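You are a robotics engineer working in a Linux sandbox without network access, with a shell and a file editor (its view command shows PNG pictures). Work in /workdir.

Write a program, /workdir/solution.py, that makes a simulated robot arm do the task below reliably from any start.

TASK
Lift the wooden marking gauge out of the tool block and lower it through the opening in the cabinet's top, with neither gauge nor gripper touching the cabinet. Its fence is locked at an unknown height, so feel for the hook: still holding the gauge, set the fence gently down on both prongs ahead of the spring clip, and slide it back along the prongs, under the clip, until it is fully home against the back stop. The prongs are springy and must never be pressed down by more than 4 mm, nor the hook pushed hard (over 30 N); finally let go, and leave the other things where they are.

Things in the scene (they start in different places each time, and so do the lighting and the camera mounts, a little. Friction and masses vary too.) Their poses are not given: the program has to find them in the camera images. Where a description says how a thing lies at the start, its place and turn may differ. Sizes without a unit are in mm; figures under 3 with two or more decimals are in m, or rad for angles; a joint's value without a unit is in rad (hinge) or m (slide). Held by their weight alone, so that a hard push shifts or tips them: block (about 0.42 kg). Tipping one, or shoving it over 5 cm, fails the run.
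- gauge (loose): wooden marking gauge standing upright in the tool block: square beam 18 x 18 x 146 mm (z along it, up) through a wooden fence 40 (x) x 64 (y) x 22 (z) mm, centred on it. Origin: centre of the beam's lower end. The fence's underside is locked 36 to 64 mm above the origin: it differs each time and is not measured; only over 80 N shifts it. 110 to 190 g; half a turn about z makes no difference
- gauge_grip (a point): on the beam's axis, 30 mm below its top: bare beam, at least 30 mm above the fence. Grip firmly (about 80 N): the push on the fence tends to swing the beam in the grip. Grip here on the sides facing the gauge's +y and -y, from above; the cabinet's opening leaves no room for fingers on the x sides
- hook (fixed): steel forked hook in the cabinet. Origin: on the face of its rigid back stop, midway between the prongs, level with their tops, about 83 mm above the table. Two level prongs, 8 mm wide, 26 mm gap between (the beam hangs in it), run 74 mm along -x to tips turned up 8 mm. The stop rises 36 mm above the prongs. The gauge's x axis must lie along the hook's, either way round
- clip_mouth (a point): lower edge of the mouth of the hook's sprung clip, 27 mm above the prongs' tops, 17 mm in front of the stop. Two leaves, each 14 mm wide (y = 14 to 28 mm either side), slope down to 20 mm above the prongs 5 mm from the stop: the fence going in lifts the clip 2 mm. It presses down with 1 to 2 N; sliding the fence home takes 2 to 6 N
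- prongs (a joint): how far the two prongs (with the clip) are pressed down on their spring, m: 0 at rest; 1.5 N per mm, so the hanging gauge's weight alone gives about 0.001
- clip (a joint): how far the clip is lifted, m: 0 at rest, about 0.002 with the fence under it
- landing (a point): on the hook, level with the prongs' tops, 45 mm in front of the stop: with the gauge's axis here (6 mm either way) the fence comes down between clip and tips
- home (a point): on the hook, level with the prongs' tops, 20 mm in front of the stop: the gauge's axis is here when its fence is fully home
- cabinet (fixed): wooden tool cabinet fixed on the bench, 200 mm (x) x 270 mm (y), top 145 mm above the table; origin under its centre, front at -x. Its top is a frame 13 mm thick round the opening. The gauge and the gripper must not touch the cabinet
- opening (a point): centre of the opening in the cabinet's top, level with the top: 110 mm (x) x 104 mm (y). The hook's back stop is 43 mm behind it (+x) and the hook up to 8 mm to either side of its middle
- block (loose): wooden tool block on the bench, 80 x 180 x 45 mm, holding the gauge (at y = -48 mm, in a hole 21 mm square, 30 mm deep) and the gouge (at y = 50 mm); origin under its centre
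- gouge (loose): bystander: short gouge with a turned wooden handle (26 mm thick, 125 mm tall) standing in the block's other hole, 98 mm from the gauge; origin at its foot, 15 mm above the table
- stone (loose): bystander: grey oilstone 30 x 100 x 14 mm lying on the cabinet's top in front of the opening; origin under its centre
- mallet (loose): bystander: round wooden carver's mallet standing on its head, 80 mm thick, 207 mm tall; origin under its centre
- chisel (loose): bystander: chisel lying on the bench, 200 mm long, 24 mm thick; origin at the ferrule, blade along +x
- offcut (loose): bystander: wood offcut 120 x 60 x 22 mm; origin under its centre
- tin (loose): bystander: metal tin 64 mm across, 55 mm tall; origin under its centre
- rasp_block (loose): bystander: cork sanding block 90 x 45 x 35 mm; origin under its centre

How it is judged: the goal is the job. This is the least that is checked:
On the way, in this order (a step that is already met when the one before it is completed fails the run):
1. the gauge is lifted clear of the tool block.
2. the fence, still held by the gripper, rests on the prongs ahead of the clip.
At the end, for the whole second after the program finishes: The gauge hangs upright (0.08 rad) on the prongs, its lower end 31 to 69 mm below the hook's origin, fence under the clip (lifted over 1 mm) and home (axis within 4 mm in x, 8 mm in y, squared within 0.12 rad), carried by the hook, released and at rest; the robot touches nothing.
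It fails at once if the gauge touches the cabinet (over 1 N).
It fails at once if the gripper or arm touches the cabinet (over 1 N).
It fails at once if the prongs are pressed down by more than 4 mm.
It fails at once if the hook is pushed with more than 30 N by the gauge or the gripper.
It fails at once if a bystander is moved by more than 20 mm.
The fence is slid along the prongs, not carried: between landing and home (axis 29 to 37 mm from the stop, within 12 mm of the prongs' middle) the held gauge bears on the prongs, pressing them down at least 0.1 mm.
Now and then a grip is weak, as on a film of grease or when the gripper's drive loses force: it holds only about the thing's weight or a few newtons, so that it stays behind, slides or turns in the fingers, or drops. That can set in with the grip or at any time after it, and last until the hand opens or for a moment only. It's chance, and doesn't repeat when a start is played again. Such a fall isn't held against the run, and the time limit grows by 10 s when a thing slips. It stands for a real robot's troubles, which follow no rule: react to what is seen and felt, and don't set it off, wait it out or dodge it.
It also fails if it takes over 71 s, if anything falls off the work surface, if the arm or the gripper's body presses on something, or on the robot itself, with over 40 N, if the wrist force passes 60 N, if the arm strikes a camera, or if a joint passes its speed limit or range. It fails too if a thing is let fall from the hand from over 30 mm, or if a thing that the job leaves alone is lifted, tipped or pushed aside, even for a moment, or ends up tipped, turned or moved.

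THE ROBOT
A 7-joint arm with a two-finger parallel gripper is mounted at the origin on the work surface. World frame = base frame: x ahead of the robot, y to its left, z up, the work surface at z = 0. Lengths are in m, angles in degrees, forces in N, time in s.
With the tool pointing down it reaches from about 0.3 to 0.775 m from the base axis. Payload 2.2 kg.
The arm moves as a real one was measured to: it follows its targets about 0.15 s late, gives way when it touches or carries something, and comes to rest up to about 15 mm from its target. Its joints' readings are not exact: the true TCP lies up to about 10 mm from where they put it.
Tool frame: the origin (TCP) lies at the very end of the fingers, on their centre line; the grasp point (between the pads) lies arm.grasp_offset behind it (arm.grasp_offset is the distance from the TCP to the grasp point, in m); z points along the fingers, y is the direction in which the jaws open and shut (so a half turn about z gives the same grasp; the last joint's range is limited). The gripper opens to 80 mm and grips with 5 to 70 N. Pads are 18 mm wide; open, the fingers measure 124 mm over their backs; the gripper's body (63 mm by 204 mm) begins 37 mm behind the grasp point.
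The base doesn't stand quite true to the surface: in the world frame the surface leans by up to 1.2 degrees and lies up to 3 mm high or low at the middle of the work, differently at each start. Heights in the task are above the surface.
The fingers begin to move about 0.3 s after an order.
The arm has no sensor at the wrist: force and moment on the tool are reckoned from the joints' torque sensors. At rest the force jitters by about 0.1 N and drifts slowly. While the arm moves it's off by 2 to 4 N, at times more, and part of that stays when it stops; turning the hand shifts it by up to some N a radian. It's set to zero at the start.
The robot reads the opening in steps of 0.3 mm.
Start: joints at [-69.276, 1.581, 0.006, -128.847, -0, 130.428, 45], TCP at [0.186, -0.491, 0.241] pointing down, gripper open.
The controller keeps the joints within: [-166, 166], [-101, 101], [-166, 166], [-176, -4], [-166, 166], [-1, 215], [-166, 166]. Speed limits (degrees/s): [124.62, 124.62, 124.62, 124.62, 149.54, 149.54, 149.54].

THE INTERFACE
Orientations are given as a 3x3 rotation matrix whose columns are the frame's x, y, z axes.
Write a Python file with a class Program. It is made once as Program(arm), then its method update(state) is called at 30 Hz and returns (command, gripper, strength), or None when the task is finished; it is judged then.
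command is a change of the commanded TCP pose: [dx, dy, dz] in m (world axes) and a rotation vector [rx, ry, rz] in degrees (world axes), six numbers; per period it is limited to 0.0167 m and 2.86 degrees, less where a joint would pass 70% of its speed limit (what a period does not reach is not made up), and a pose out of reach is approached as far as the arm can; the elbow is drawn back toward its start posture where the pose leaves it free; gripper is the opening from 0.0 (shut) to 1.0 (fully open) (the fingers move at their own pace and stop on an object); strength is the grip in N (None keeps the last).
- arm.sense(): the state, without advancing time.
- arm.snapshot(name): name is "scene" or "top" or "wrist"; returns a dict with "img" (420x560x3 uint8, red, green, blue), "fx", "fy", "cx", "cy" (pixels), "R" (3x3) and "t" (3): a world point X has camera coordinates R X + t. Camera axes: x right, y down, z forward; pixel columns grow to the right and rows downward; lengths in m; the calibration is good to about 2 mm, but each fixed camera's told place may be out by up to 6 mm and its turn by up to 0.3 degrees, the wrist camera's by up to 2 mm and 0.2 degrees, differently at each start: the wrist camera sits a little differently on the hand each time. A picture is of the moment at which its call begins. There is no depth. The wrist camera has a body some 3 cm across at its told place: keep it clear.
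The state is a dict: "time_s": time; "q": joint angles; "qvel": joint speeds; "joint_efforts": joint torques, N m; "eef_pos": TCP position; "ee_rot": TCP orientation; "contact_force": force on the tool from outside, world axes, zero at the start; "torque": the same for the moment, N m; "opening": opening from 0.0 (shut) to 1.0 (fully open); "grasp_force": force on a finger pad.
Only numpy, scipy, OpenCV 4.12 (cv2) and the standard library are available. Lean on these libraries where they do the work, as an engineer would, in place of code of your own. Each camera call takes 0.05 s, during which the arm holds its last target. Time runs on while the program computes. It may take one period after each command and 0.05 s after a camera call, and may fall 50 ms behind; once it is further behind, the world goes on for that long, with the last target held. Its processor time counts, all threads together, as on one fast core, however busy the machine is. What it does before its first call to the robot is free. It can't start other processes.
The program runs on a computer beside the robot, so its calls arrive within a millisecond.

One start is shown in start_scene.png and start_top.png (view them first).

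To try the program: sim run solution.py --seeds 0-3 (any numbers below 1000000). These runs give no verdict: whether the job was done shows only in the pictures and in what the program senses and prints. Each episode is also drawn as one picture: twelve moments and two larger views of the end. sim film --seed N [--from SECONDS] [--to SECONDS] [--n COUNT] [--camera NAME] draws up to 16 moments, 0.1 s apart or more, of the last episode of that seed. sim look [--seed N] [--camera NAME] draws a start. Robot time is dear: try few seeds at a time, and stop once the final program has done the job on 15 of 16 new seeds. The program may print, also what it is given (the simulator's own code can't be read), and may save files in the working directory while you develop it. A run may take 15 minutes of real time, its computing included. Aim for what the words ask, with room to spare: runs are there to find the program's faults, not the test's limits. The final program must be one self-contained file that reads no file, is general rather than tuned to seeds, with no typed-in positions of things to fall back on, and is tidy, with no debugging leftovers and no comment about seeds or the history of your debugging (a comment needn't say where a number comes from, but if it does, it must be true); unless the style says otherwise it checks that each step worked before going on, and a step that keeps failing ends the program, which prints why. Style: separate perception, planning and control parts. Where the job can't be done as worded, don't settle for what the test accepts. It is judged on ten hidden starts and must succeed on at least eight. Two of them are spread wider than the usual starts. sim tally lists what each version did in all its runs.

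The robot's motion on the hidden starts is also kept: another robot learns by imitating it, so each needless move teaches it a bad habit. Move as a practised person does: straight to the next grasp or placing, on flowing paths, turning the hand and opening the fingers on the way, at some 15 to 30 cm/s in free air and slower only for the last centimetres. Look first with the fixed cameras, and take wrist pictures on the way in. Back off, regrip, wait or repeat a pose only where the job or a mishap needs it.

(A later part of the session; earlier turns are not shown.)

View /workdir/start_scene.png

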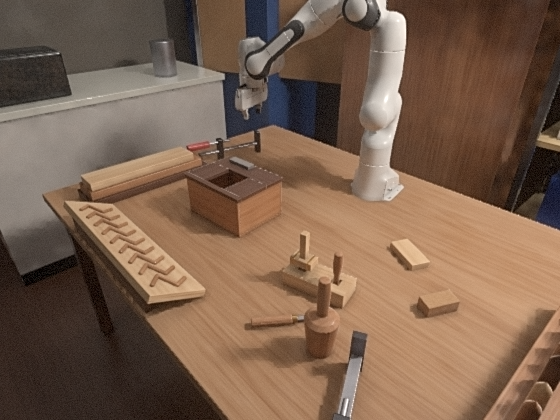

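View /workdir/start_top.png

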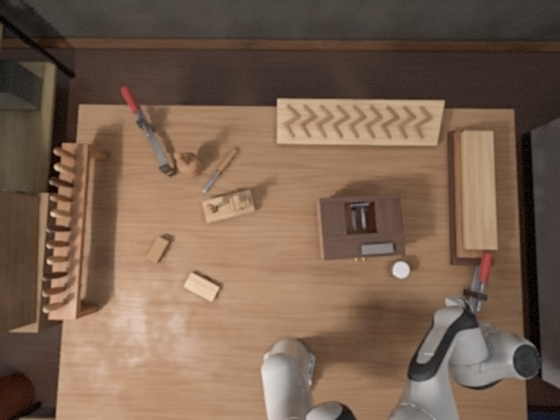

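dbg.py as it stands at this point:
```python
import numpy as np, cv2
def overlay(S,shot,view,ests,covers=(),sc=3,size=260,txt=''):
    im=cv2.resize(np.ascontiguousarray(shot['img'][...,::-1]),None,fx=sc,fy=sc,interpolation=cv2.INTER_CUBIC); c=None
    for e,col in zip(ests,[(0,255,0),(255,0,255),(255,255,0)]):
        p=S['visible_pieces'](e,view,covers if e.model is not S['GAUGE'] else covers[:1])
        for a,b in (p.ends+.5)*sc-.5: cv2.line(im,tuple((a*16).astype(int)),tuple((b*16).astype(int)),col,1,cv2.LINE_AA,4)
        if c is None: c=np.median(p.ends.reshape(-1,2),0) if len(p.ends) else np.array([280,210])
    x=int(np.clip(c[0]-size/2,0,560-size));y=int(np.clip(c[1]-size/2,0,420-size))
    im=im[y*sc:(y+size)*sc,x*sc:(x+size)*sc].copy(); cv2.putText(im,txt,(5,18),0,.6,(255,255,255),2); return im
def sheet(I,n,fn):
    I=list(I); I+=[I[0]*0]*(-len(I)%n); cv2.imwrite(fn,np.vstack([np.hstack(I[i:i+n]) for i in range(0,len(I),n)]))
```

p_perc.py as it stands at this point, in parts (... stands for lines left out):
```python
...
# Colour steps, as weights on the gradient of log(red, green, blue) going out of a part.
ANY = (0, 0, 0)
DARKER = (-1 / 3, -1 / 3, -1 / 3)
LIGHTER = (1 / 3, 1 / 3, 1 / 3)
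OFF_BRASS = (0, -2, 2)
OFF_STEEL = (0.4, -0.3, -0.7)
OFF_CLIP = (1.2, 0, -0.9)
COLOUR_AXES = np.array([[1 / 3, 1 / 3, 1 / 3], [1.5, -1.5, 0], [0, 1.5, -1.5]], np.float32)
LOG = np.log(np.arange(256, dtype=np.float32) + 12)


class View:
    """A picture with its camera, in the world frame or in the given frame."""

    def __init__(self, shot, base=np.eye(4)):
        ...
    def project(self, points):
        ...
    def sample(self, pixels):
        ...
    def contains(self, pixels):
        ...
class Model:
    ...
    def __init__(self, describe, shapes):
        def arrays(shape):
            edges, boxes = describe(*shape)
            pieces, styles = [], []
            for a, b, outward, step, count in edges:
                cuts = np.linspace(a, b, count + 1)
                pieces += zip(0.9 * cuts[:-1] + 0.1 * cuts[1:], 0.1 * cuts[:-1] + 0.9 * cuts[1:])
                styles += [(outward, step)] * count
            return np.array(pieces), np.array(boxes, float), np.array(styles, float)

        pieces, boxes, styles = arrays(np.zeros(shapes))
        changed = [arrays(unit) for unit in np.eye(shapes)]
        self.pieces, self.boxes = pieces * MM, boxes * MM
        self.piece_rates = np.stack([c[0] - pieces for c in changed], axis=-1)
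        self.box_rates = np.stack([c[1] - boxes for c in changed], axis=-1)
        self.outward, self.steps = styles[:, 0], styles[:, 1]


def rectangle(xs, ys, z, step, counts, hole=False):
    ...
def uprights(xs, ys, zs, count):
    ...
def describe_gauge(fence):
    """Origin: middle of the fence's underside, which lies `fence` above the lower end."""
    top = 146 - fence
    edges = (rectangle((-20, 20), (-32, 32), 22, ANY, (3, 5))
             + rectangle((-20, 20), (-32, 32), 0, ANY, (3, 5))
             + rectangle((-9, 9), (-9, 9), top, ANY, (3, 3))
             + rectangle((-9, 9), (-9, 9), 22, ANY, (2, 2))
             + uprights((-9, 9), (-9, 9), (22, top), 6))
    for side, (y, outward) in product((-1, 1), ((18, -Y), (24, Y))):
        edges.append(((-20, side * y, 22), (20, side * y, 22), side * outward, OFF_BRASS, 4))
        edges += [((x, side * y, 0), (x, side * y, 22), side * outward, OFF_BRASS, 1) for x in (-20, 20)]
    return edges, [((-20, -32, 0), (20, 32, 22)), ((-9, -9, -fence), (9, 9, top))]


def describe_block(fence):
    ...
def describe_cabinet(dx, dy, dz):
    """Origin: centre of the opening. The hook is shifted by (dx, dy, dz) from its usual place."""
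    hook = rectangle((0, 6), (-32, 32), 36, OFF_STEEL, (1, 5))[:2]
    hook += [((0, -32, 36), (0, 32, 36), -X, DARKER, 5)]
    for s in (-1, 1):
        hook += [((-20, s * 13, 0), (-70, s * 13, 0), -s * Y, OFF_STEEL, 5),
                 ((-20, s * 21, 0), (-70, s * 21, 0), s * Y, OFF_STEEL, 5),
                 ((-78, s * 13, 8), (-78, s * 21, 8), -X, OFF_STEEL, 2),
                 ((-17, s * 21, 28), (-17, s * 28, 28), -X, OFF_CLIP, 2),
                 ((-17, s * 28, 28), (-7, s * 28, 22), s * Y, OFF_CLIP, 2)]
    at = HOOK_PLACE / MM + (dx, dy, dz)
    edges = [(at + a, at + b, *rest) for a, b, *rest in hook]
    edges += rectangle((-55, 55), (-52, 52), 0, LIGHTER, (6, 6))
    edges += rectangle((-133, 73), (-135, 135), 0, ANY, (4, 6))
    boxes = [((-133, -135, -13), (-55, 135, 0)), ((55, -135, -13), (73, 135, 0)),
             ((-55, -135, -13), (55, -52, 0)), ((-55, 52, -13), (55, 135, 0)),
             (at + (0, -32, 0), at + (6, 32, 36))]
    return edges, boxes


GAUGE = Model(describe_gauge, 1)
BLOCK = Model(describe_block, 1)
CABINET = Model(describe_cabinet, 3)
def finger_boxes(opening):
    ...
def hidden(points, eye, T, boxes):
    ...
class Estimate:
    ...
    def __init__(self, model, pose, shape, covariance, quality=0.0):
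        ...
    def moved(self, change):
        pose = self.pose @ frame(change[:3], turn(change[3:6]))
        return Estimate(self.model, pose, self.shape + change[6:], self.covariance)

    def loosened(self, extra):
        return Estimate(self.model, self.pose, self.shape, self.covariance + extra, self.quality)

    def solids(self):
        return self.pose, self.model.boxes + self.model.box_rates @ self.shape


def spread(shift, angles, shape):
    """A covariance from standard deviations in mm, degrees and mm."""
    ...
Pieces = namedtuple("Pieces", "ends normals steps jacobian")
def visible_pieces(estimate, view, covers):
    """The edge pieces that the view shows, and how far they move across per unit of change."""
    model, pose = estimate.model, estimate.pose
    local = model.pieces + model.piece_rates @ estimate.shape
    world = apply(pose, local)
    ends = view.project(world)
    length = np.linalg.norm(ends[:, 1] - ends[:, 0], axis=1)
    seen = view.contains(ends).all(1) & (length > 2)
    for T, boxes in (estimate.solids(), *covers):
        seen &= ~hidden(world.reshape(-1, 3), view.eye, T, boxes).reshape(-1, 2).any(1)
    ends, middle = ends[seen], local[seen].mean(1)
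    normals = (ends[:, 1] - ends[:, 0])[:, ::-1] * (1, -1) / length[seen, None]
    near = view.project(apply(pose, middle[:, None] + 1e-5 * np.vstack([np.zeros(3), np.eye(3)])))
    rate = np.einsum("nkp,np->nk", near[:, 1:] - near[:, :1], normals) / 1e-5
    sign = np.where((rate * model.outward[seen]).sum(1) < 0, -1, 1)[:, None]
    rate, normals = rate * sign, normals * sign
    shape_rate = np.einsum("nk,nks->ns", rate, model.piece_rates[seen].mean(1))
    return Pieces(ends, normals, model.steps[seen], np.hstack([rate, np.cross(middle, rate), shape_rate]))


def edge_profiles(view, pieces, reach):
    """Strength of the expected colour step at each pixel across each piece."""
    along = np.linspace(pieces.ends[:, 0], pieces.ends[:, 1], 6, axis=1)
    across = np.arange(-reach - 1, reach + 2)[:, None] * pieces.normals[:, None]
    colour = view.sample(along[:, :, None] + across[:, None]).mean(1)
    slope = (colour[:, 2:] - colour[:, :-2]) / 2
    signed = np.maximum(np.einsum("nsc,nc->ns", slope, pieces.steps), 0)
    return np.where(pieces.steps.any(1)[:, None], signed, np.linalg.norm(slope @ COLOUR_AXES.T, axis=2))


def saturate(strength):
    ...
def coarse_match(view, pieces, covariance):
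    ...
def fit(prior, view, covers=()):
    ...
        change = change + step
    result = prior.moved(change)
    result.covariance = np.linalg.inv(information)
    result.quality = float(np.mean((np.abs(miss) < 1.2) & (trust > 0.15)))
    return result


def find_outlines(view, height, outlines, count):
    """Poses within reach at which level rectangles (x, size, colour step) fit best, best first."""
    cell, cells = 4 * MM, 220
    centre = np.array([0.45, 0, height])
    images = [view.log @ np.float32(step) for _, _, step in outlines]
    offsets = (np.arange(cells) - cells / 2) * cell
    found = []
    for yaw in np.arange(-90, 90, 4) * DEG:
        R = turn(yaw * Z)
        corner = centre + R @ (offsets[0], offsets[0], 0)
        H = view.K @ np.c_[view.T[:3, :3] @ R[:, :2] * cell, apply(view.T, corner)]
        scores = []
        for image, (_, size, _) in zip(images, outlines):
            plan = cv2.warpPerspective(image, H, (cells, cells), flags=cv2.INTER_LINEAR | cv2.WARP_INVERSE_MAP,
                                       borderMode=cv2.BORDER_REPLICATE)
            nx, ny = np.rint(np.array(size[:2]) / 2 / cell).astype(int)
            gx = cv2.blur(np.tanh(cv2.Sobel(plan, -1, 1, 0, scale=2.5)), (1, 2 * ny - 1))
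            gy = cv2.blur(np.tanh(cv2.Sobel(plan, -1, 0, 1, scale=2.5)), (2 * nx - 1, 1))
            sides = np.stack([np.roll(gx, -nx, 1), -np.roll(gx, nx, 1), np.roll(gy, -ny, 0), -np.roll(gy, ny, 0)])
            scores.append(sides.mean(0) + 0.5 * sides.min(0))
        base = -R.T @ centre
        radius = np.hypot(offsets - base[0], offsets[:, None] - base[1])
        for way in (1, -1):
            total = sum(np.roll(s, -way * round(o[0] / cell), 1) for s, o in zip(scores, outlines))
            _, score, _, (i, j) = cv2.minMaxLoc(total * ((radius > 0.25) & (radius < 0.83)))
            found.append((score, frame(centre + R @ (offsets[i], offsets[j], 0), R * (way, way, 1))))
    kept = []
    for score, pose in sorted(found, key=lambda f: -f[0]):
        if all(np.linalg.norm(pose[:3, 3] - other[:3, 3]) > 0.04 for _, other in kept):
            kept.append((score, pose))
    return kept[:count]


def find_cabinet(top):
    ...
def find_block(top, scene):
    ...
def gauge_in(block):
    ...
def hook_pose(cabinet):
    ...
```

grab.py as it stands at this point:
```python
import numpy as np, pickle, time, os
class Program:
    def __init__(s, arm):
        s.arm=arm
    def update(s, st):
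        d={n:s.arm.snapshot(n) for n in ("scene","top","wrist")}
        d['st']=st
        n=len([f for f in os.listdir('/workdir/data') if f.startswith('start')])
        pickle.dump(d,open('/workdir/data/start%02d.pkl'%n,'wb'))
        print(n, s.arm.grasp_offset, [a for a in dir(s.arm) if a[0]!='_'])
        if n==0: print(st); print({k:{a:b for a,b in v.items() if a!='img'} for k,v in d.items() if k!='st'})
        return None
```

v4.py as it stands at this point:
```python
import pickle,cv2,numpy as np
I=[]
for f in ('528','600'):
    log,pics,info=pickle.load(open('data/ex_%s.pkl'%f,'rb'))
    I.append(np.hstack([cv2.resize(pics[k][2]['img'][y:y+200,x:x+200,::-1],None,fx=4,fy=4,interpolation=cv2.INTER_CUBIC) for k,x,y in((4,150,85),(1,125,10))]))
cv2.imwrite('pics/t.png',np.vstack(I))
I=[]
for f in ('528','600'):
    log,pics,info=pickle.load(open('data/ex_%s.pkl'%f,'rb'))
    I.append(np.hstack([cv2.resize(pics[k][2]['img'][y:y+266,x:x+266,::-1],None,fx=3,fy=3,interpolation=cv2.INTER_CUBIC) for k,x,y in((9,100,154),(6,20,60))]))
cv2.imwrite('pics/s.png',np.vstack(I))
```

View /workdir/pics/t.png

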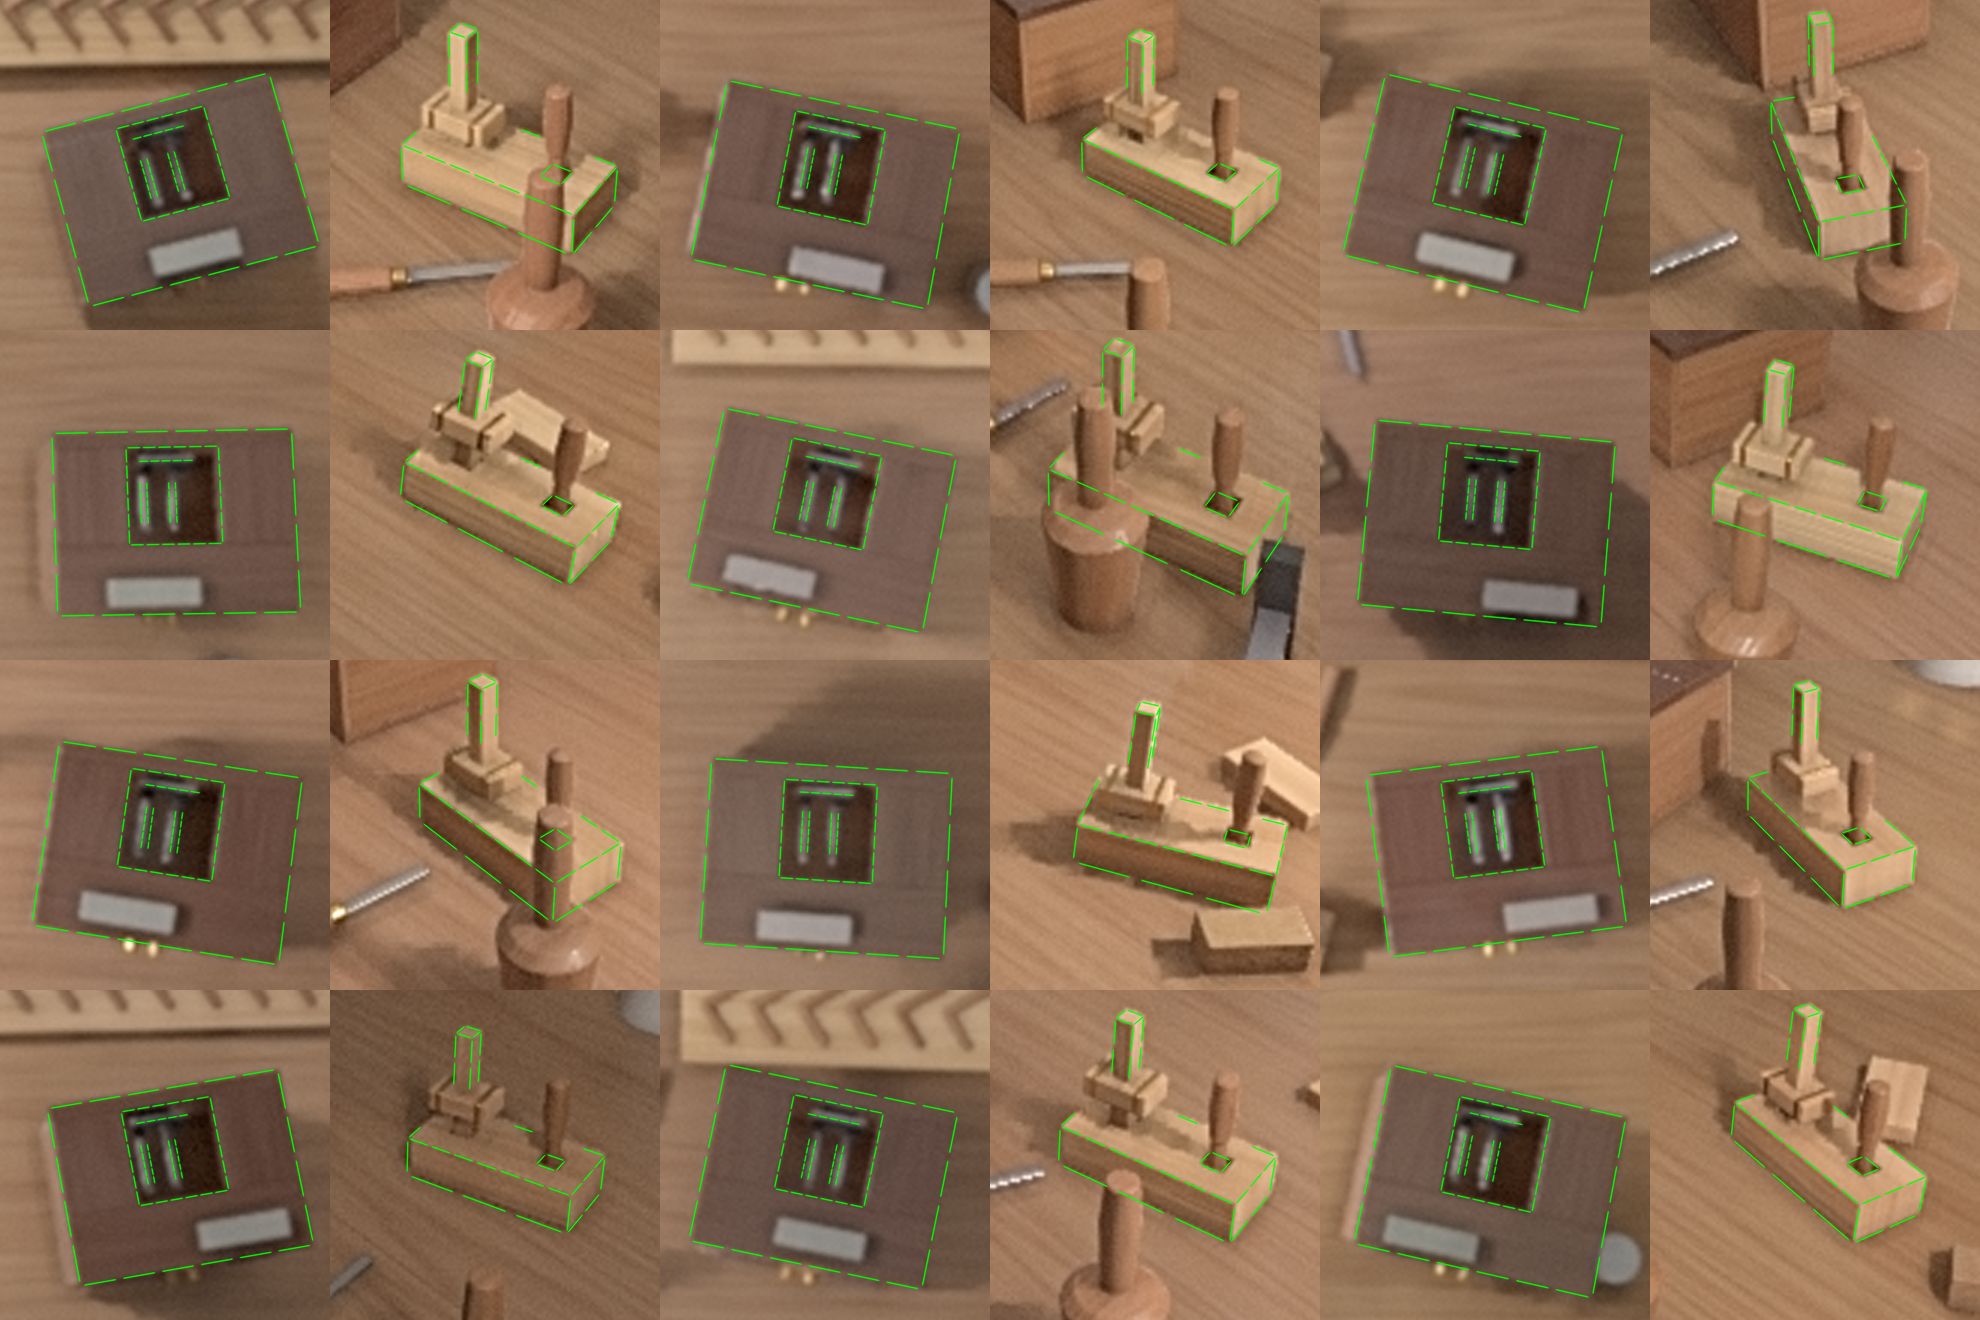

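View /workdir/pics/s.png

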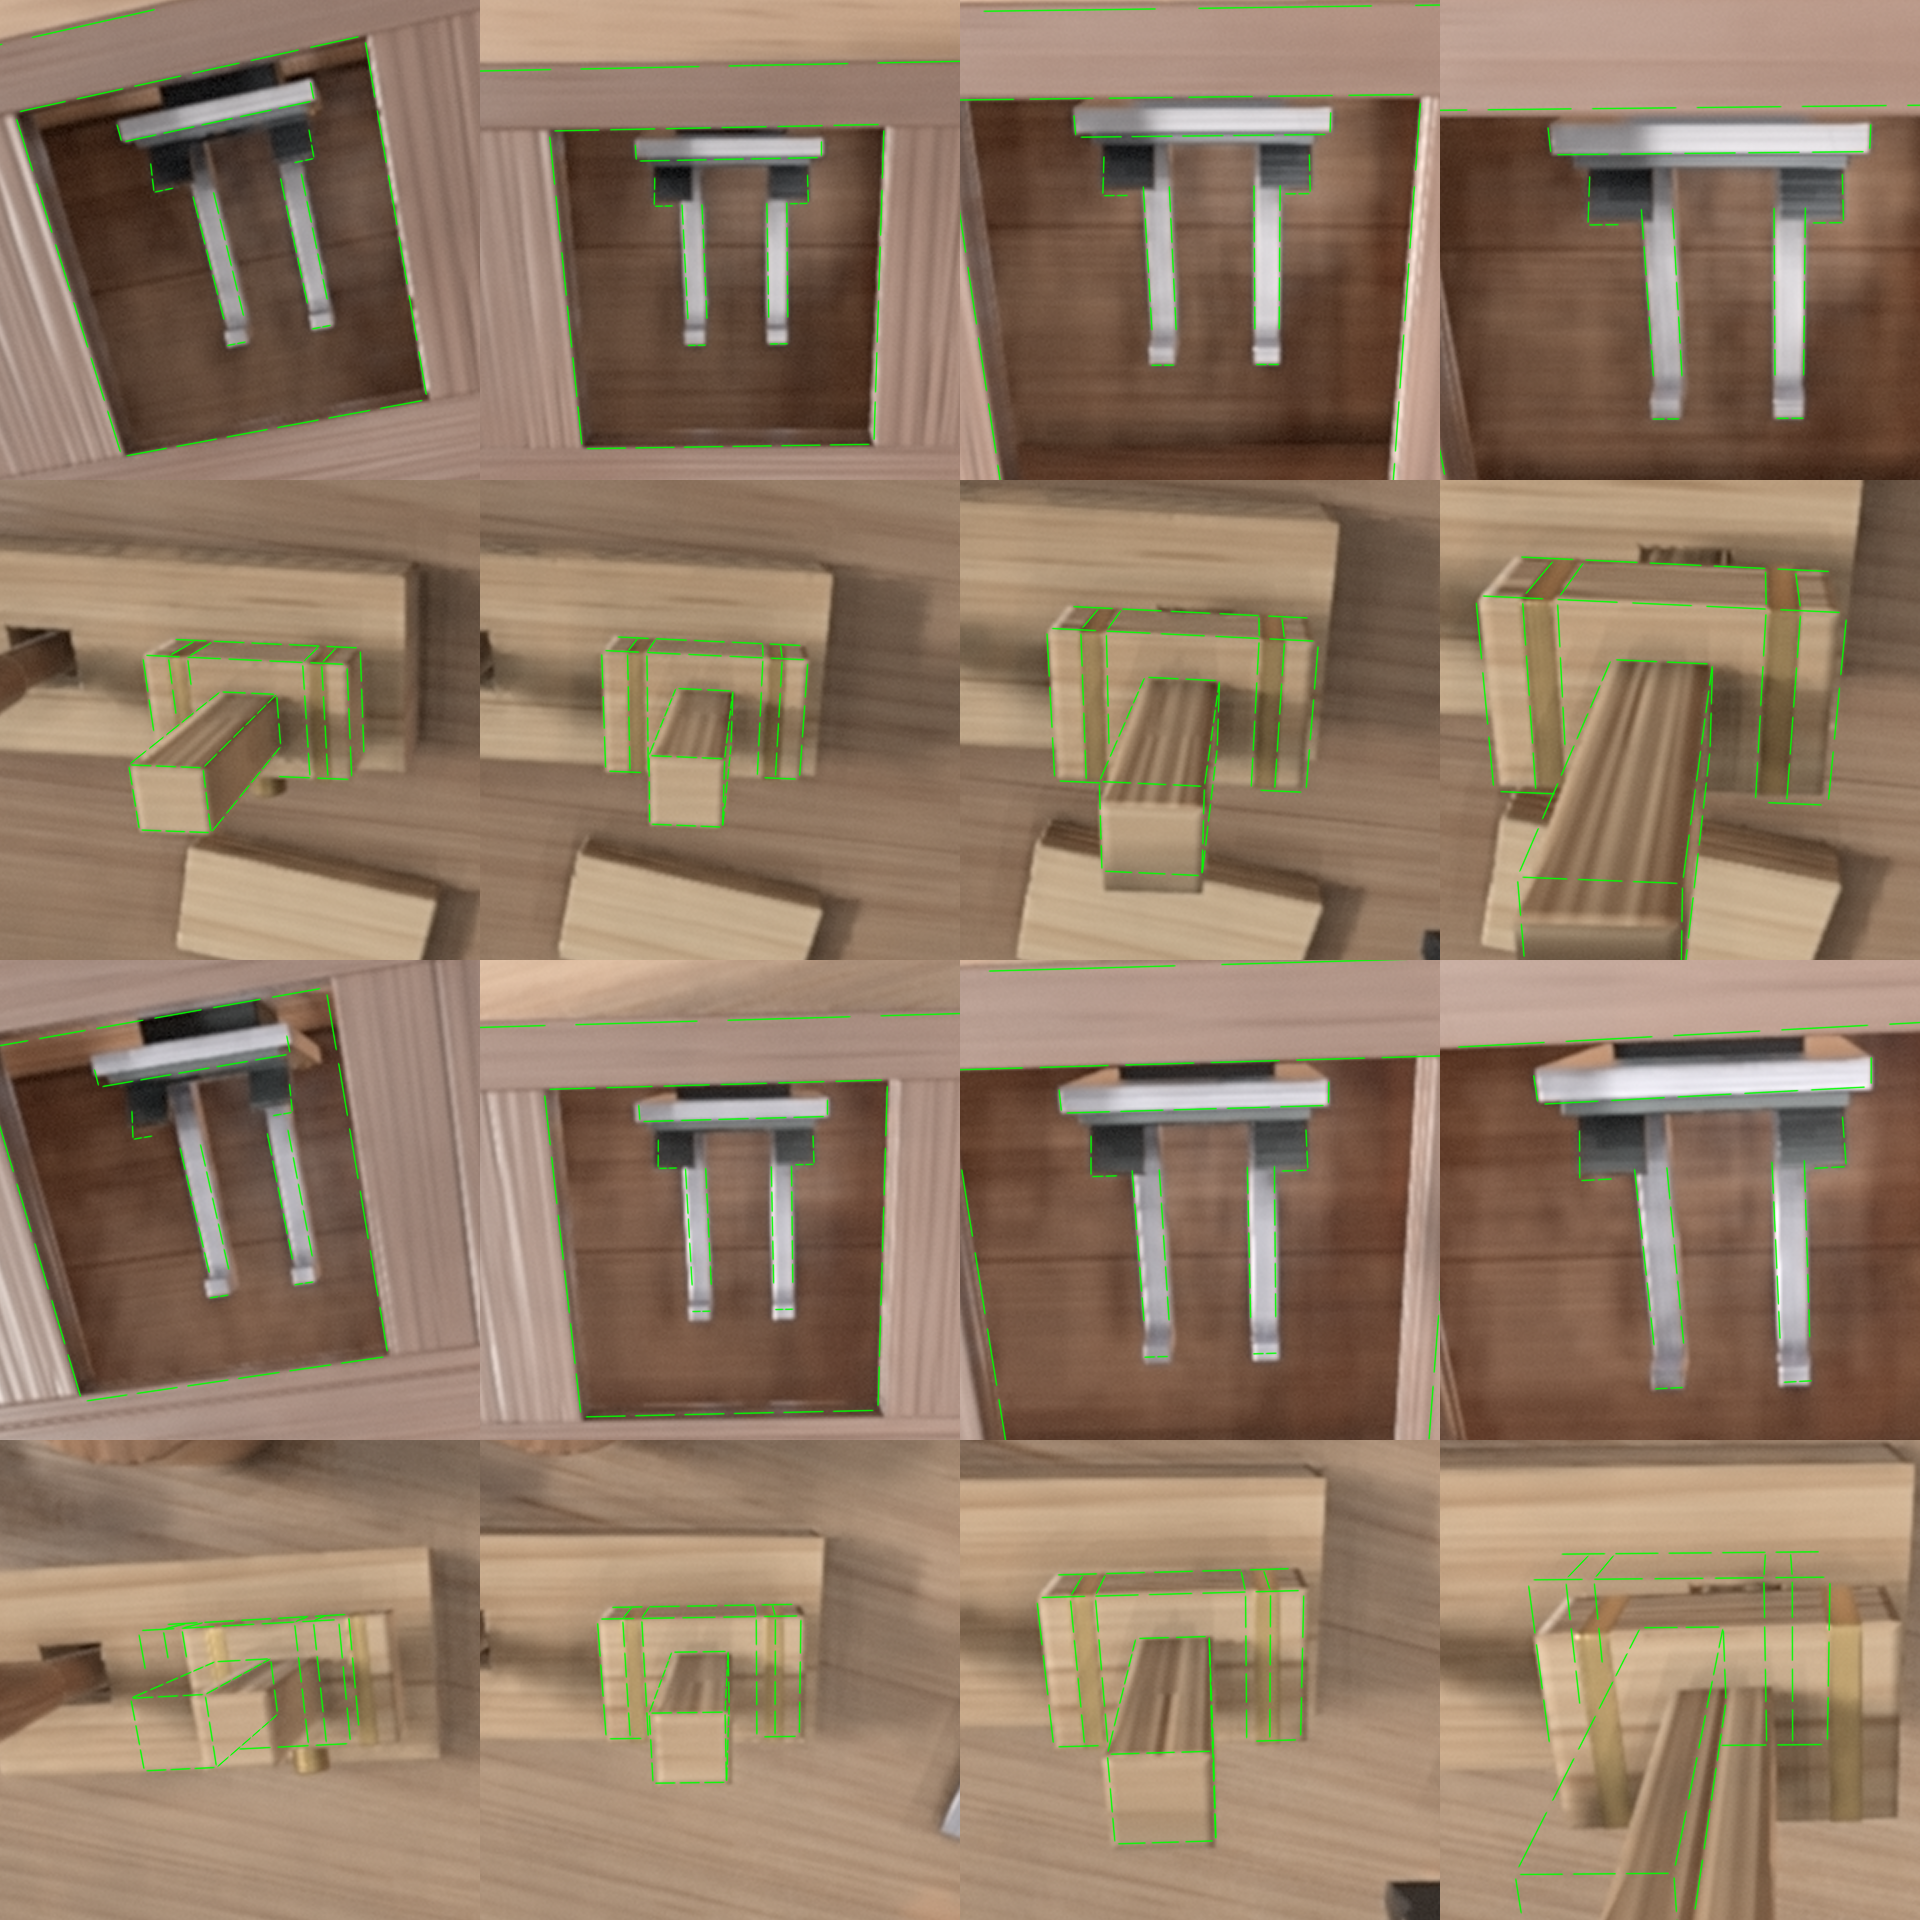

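```bash
cd /workdir; python3 - <<'E'
s=open('p_perc.py').read()
a=s.index('def edge_profiles'); b=s.index('def find_outlines')
s=s[:a]+'''def edge_profiles(view, pieces, reach, blur):
    """Strength of the expected colour step at each pixel across each piece."""
    along = np.linspace(pieces.ends[:, 0], pieces.ends[:, 1], 6, axis=1)
    across = np.arange(-reach, reach + 1)[:, None] * pieces.normals[:, None]
    colour = view.sample(along[:, :, None] + across[:, None]).mean(1)
    slope = gaussian_filter1d(colour, blur, axis=1, order=1, mode="nearest") * np.hypot(blur, 1)
    signed = np.maximum(np.einsum("nsc,nc->ns", slope, pieces.steps), 0)
    return np.where(pieces.steps.any(1)[:, None], signed, np.linalg.norm(slope @ COLOUR_AXES.T, axis=2))


def saturate(strength):
    return strength ** 2 / (strength ** 2 + 0.055 ** 2)


def coarse_matches(view, pieces, covariance, count):
    """The best changes on a grid along the three ways in which the picture is least certain."""
    root = np.linalg.cholesky(covariance)
    rows = np.arange(len(pieces.ends))
    _, sizes, ways = np.linalg.svd(pieces.jacobian @ root / np.sqrt(len(rows)), full_matrices=False)
    axes = [np.linspace(-3, 3, 2 * min(int(2 * size), most) + 1) * (size > 0.5)
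            for size, most in zip(sizes, (20, 16, 4))]
    grid = np.stack(np.meshgrid(*axes), axis=-1).reshape(-1, 3)
    grid = grid[np.linalg.norm(grid, axis=1) <= 3.01]
    changes = grid @ (root @ ways[:3].T).T
    shifts = changes @ pieces.jacobian.T
    reach = int(min(np.abs(shifts).max(), 90)) + 6
    strength = gaussian_filter1d(saturate(edge_profiles(view, pieces, reach, 2.0)), 1.0, axis=1)
    index = np.clip(np.rint(shifts).astype(int) + reach, 0, 2 * reach)
    score = strength[rows, index].sum(1) - 0.25 * (grid ** 2).sum(1)
    matches = []
    while len(matches) < count and np.isfinite(score.max()):
        best = np.argmax(score)
        matches.append(changes[best])
        score[np.linalg.norm((grid - grid[best]) * sizes[:3], axis=1) < 2.5] = -np.inf
    return matches


def refine(prior, change, view, covers):
    """Pull the edges onto the nearest colour steps. Returns a score and the new estimate."""
    prior_information = np.linalg.inv(prior.covariance)
    pixels = np.arange(-9, 10)
    for window, blur in ((4.0, 1.8), (2.8, 1.4), (2.0, 1.0), (1.4, 1.0)):
        pieces = visible_pieces(prior.moved(change), view, covers)
        if len(pieces.ends) < FEWEST_PIECES:
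            return -np.inf, prior.unseen()
        profile = edge_profiles(view, pieces, 10, blur)
        before, centre, after = profile[:, :-2], profile[:, 1:-1], profile[:, 2:]
        offsets = pixels + 0.5 * (after - before) / np.maximum(2 * centre - before - after, 1e-6)
        merit = centre * (centre >= np.maximum(before, after)) * np.exp(-0.5 * (pixels / window) ** 2)
        best = (np.arange(len(merit)), merit.argmax(1))
        offset, trust = np.clip(offsets[best], -10, 10), saturate(centre[best]) * (merit[best] > 0)
        J, step = pieces.jacobian, np.zeros(len(change))
        for _ in range(4):
            miss = offset - J @ step
            weight = trust / (1 + (miss / window) ** 2) ** 2
            information = prior_information + J.T @ (weight[:, None] * J)
            step = np.linalg.solve(information, J.T @ (weight * offset) - prior_information @ change)
        change = change + step
    result = prior.moved(change)
    result.covariance = np.linalg.inv(information)
    result.quality = float(np.mean((np.abs(miss) < 1.3) & (trust > 0.15)))
    return weight.mean() - 0.25 * change @ prior_information @ change / len(weight), result


def fit(prior, view, covers=(), tries=3):
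    """Update an estimate from one view. Its quality is the share of pieces that lie on an edge."""
    pieces = visible_pieces(prior, view, covers)
    if len(pieces.ends) < FEWEST_PIECES:
        return prior.unseen()
    starts = coarse_matches(view, pieces, prior.covariance, tries)
    return max((refine(prior, start, view, covers) for start in starts), key=lambda r: r[0])[1]


'''+s[b:]
s=s.replace('''    def solids(self):''','''    def unseen(self):
        return Estimate(self.model, self.pose, self.shape, self.covariance)

    def solids(self):''')
s=s.replace('''COLOUR_AXES =''','''OFF_INSIDE = (0, -0.5, 1.0)
FEWEST_PIECES = 15
COLOUR_AXES =''')
s=s.replace('''    edges += rectangle((-55, 55), (-52, 52), 0, LIGHTER, (6, 6))
''','''    edges += rectangle((-55, 55), (-52, 52), 0, OFF_INSIDE, (6, 6))
    edges += rectangle((-55, 55), (-52, 52), -13, OFF_INSIDE, (6, 6))
''')
s=s.replace('''    for T, boxes in (estimate.solids(), *covers):''','''    # The opening's upper rim borders on the cabinet's inside only where its wall is turned away.
    seen &= ~model.rim | (((apply(inverse(pose), view.eye) - local[:, 0]) * model.outward).sum(1) > 0)
    for T, boxes in (estimate.solids(), *covers):''')
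s=s.replace('''styles[:, 0], styles[:, 1]
''','''styles[:, 0], styles[:, 1]
        self.rim = (self.steps == OFF_INSIDE).all(1) & (pieces[:, 0, 2] == 0)
''')
s=s.replace("((18, -Y), (24, Y))","((19, -Y), (25, Y))").replace("(-17, s * 21, 28), (-17, s * 28, 28)","(-16.5, s * 21, 28), (-16.5, s * 28, 28)")
open('p_perc.py','w').write(s)
E
cat > cal.py <<'E'
import pickle,time,sys
src=open('p_head.py').read()+open('p_perc.py').read()
exec(src)
from dbg import *
np.set_printoptions(precision=2,suppress=True,linewidth=170)
# free-dimension versions
def dg(fence,bi,bo,fx,fy,bw,fz):
    top=146-fence; a=20+fx;b=32+fy;w=9+bw;t=22+fz
    edges = (rectangle((-a, a), (-b, b), t, ANY, (3, 5)) + rectangle((-a, a), (-b, b), 0, ANY, (3, 5))
             + rectangle((-w, w), (-w, w), top, ANY, (3, 3))+ rectangle((-w, w), (-w, w), t, ANY, (2, 2))+ uprights((-w, w), (-w, w), (t, top), 6))
    for side, (y, outward) in product((-1, 1), ((19+bi, -Y), (25+bo, Y))):
        edges.append(((-a, side * y, t), (a, side * y, t), side * outward, OFF_BRASS, 4))
        edges += [((x, side * y, 0), (x, side * y, t), side * outward, OFF_BRASS, 1) for x in (-a, a)]
    return edges, [((-a, -b, 0), (a, b, t)), ((-w, -w, -fence), (w, w, top))]
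def dc(dx,dy,dz,sw,sx,tip,cl,cw,pi,po,back,front,side,th):
    hook = rectangle((0, 6), (-32-sw, 32+sw), 36, OFF_STEEL, (1, 5))[:2]
    hook += [((sx, -32, 36), (sx, 32, 36), -X, DARKER, 5)]
    for s in (-1, 1):
        hook += [((-20, s * (13+pi), 0), (-70, s * (13+pi), 0), -s * Y, OFF_STEEL, 5),
                 ((-20, s * (21+po), 0), (-70, s * (21+po), 0), s * Y, OFF_STEEL, 5),
                 ((-78+tip, s * 13, 8), (-78+tip, s * 21, 8), -X, OFF_STEEL, 2),
                 ((-16.5+cl, s * 21, 28), (-16.5+cl, s * 28, 28), -X, OFF_CLIP, 2),
                 ((-17, s * (28+cw), 28), (-7, s * (28+cw), 22), s * Y, OFF_CLIP, 2)]
    at = HOOK_PLACE / MM + (dx, dy, dz)
    edges = [(at + a, at + b, *rest) for a, b, *rest in hook]
    edges += rectangle((-55, 55), (-52, 52), 0, OFF_INSIDE, (6, 6))+rectangle((-55, 55), (-52, 52), -13+th, OFF_INSIDE, (6, 6))
    edges += rectangle((-133+front, 73+back), (-135-side, 135+side), 0, ANY, (4, 6))
    return edges,describe_cabinet(dx,dy,dz)[1]
G2=Model(dg,7);C2=Model(dc,14)
def extend(e,M,sig):
    n=len(e.covariance);C=np.zeros((n+len(sig),)*2);C[:n,:n]=e.covariance;C[n:,n:]=np.diag(np.array(sig)*MM)**2
    return Estimate(M,e.pose,np.r_[e.shape,np.zeros(len(sig))],C)
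I=[]
for f,s in (('528',3),('600',4)):
    d=pickle.load(open('data/start%02d.pkl'%s,'rb'));top,sc=View(d['top']),View(d['scene'])
    c=find_cabinet(top); b=find_block(top,sc); c2=g2=None
    log,pics,info=pickle.load(open('data/ex_%s.pkl'%f,'rb'))
    for k,(tag,st,shot) in enumerate(pics):
        v=View(shot); cov=[(frame(st['eef_pos'],st['ee_rot']),finger_boxes(st['opening']*.08))]; t=time.time()
        if 1<=k<=4:
            e=fit(c,v,cov); t=time.time()-t
            c2=fit((c2 or extend(e,C2,[1,.3,2,1,.5,.5,.5,2,2,2,1])).loosened(spread([.5]*3,[.1]*3,[0]*14)),v,cov); ee=c2
        elif k>=6:
            bb=fit(b,v,cov); print('   block',bb.pose[:3,3]*1e3,bb.quality); e=fit(gauge_in(bb),v,cov); t=time.time()-t
            g2=fit((g2 or extend(e,G2,[1,1,.5,.5,.3,.5])).loosened(spread([.5]*3,[.1]*3,[0]*7)),v,cov); ee=g2
        else: continue
        print(tag,round(t,3),e.pose[:3,3]*1e3,rotvec(e.pose[:3,:3])/DEG,e.shape*1e3,round(e.quality,2))
        print('      ',ee.pose[:3,3]*1e3,rotvec(ee.pose[:3,:3])/DEG,ee.shape*1e3,round(ee.quality,2))
        I.append(overlay(globals(),shot,v,[e],cov,sc=2,size=240))
sheet(I,4,'pics/s.png')
E
python3 cal.py
```

View /workdir/pics/s.png

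```text
cab 0.021 [ 531.45 -317.61  147.04] [-0.88  0.26  1.62] [-0.06 -1.64  5.11] 0.73
       [ 531.44 -317.56  147.07] [-1.08  0.1   1.57] [-0.05 -1.69  5.22  0.31 -0.01 -0.52  0.85 -0.13 -0.62  0.38  1.48  0.32  0.01 -0.03] 0.91
cab 0.019 [ 532.47 -317.29  148.06] [-0.52  0.79  1.56] [-0.01 -1.37  3.12] 0.86
       [ 531.25 -317.05  147.13] [-1.05 -0.34  1.56] [ 0.06 -1.35  3.43  0.37  0.18 -0.92  1.   -0.15 -0.6   0.49  1.38  0.07  0.19 -0.19] 0.92
cab2 0.022 [ 532.69 -316.17  148.2 ] [-0.5   0.25  1.7 ] [-0.02 -1.35  2.89] 0.86
       [ 531.47 -315.95  147.63] [-1.09 -0.66  1.6 ] [ 0.09 -1.17  2.36  0.31  0.26 -1.16  0.86 -0.09 -0.54  0.48  1.33 -0.01  0.2  -0.11] 0.96
slow2 0.019 [ 532.59 -315.48  148.72] [-0.53 -0.21  1.87] [-0.09 -1.22  2.28] 0.83
       [ 531.41 -315.17  148.13] [-1.04 -0.96  1.66] [ 0.1  -1.1   1.64  0.25  0.31 -1.4   0.67 -0.01 -0.49  0.44  1.34 -0.17  0.16  0.04] 0.98
   block [383.99 313.43   4.26] 0.7419354838709677
g 0.022 [384.39 265.33  81.66] [ 0.09 -1.74  4.26] [62.61] 0.83
       [384.38 265.29  81.7 ] [ 0.08 -1.72  4.28] [62.64  0.14 -0.07  0.05 -0.02 -0.06  0.07] 0.84
   block [383.18 314.74   4.97] 0.78125
g 0.022 [383.47 266.35  81.51] [-0.12 -1.56  4.31] [61.61] 0.9
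       [383.4  266.36  80.88] [-0.06 -1.89  4.32] [62.59  0.29 -0.05  0.1   0.2  -0.   -0.02] 0.88
   block [381.73 315.78   4.4 ] 0.7333333333333333
g2 0.025 [382.58 267.29  81.77] [ 0.44 -1.19  4.43] [61.87] 0.9
       [382.77 267.13  81.34] [ 0.18 -1.66  4.37] [62.17  0.25 -0.09  0.08  0.25 -0.01  0.03] 0.9
   block [379.32 315.85   1.48] 0.7777777777777778
g3 0.025 [381.41 267.79  81.6 ] [ 0.5  -1.22  4.29] [63.41] 0.88
       [381.61 267.68  81.51] [ 0.33 -1.53  4.38] [62.13  0.23 -0.1   0.13  0.23 -0.02 -0.04] 0.86
cab 0.017 [ 611.52 -131.1   151.54] [ -1.2    0.85 -12.56] [ 0.   -2.28  5.33] 0.73
       [ 611.54 -131.13  151.44] [ -1.39   0.73 -12.55] [-0.02 -2.53  5.73  0.11 -0.05 -0.93  0.6   0.04 -0.54  0.51  0.   -0.3   0.18 -0.1 ] 0.9
cab 0.017 [ 611.66 -130.53  151.3 ] [ -0.4    0.62 -12.63] [ 0.25 -2.19  3.89] 0.83
       [ 611.7  -130.19  151.18] [ -1.32   0.45 -12.64] [ 0.18 -1.98  3.64  0.32  0.12 -1.48  0.68 -0.   -0.61  0.64  1.73 -0.61  0.49 -0.23] 0.94
cab2 0.021 [ 611.3  -129.58  151.63] [ -0.21  -0.36 -12.62] [ 0.2  -2.18  2.55] 0.87
       [ 611.37 -129.09  151.55] [ -1.3    0.19 -12.63] [ 0.22 -1.89  3.19  0.28  0.18 -1.58  0.6  -0.02 -0.62  0.59  1.67 -0.67  0.49 -0.19] 0.99
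slow2 0.02 [ 611.07 -128.82  152.28] [ -0.48  -0.29 -12.5 ] [ 0.26 -2.01  2.96] 0.83
       [ 611.09 -128.36  152.09] [ -1.25   0.01 -12.59] [ 0.24 -1.88  2.99  0.2   0.19 -1.6   0.42  0.04 -0.6   0.5   1.6  -0.76  0.46 -0.04] 0.98
   block [651.4  316.94   3.55] 0.7941176470588235
g 0.025 [662.16 270.29  78.85] [-0.93  0.03 16.82] [59.85] 0.73
       [662.13 270.21  79.34] [-1.    0.08 16.9 ] [60.26  0.36  0.34  0.04  0.1  -0.21  0.03] 0.82
   block [651.72 316.5    5.35] 0.8333333333333334
g 0.023 [662.88 270.39  84.26] [-0.4  -0.51 15.38] [63.61] 0.89
       [662.01 270.03  80.53] [-1.33 -0.15 16.58] [61.45  0.41  0.36  0.1   0.16 -0.24  0.05] 0.82
   block [650.87 316.87   6.1 ] 0.90625
g2 0.025 [661.99 270.96  84.63] [-0.69  0.02 15.7 ] [62.41] 0.86
       [661.39 270.51  82.07] [-1.27 -0.08 16.29] [61.76  0.33  0.29  0.14  0.19 -0.24  0.05] 0.79
   block [649.47 316.13  -0.8 ] 0.6296296296296297
g3 0.024 [660.96 271.59  84.33] [-0.64  0.24 15.58] [68.35] 0.79
       [660.85 271.25  83.32] [-1.2  -0.04 16.21] [62.44  0.21  0.16  0.22  0.07 -0.22  0.12] 0.74
```

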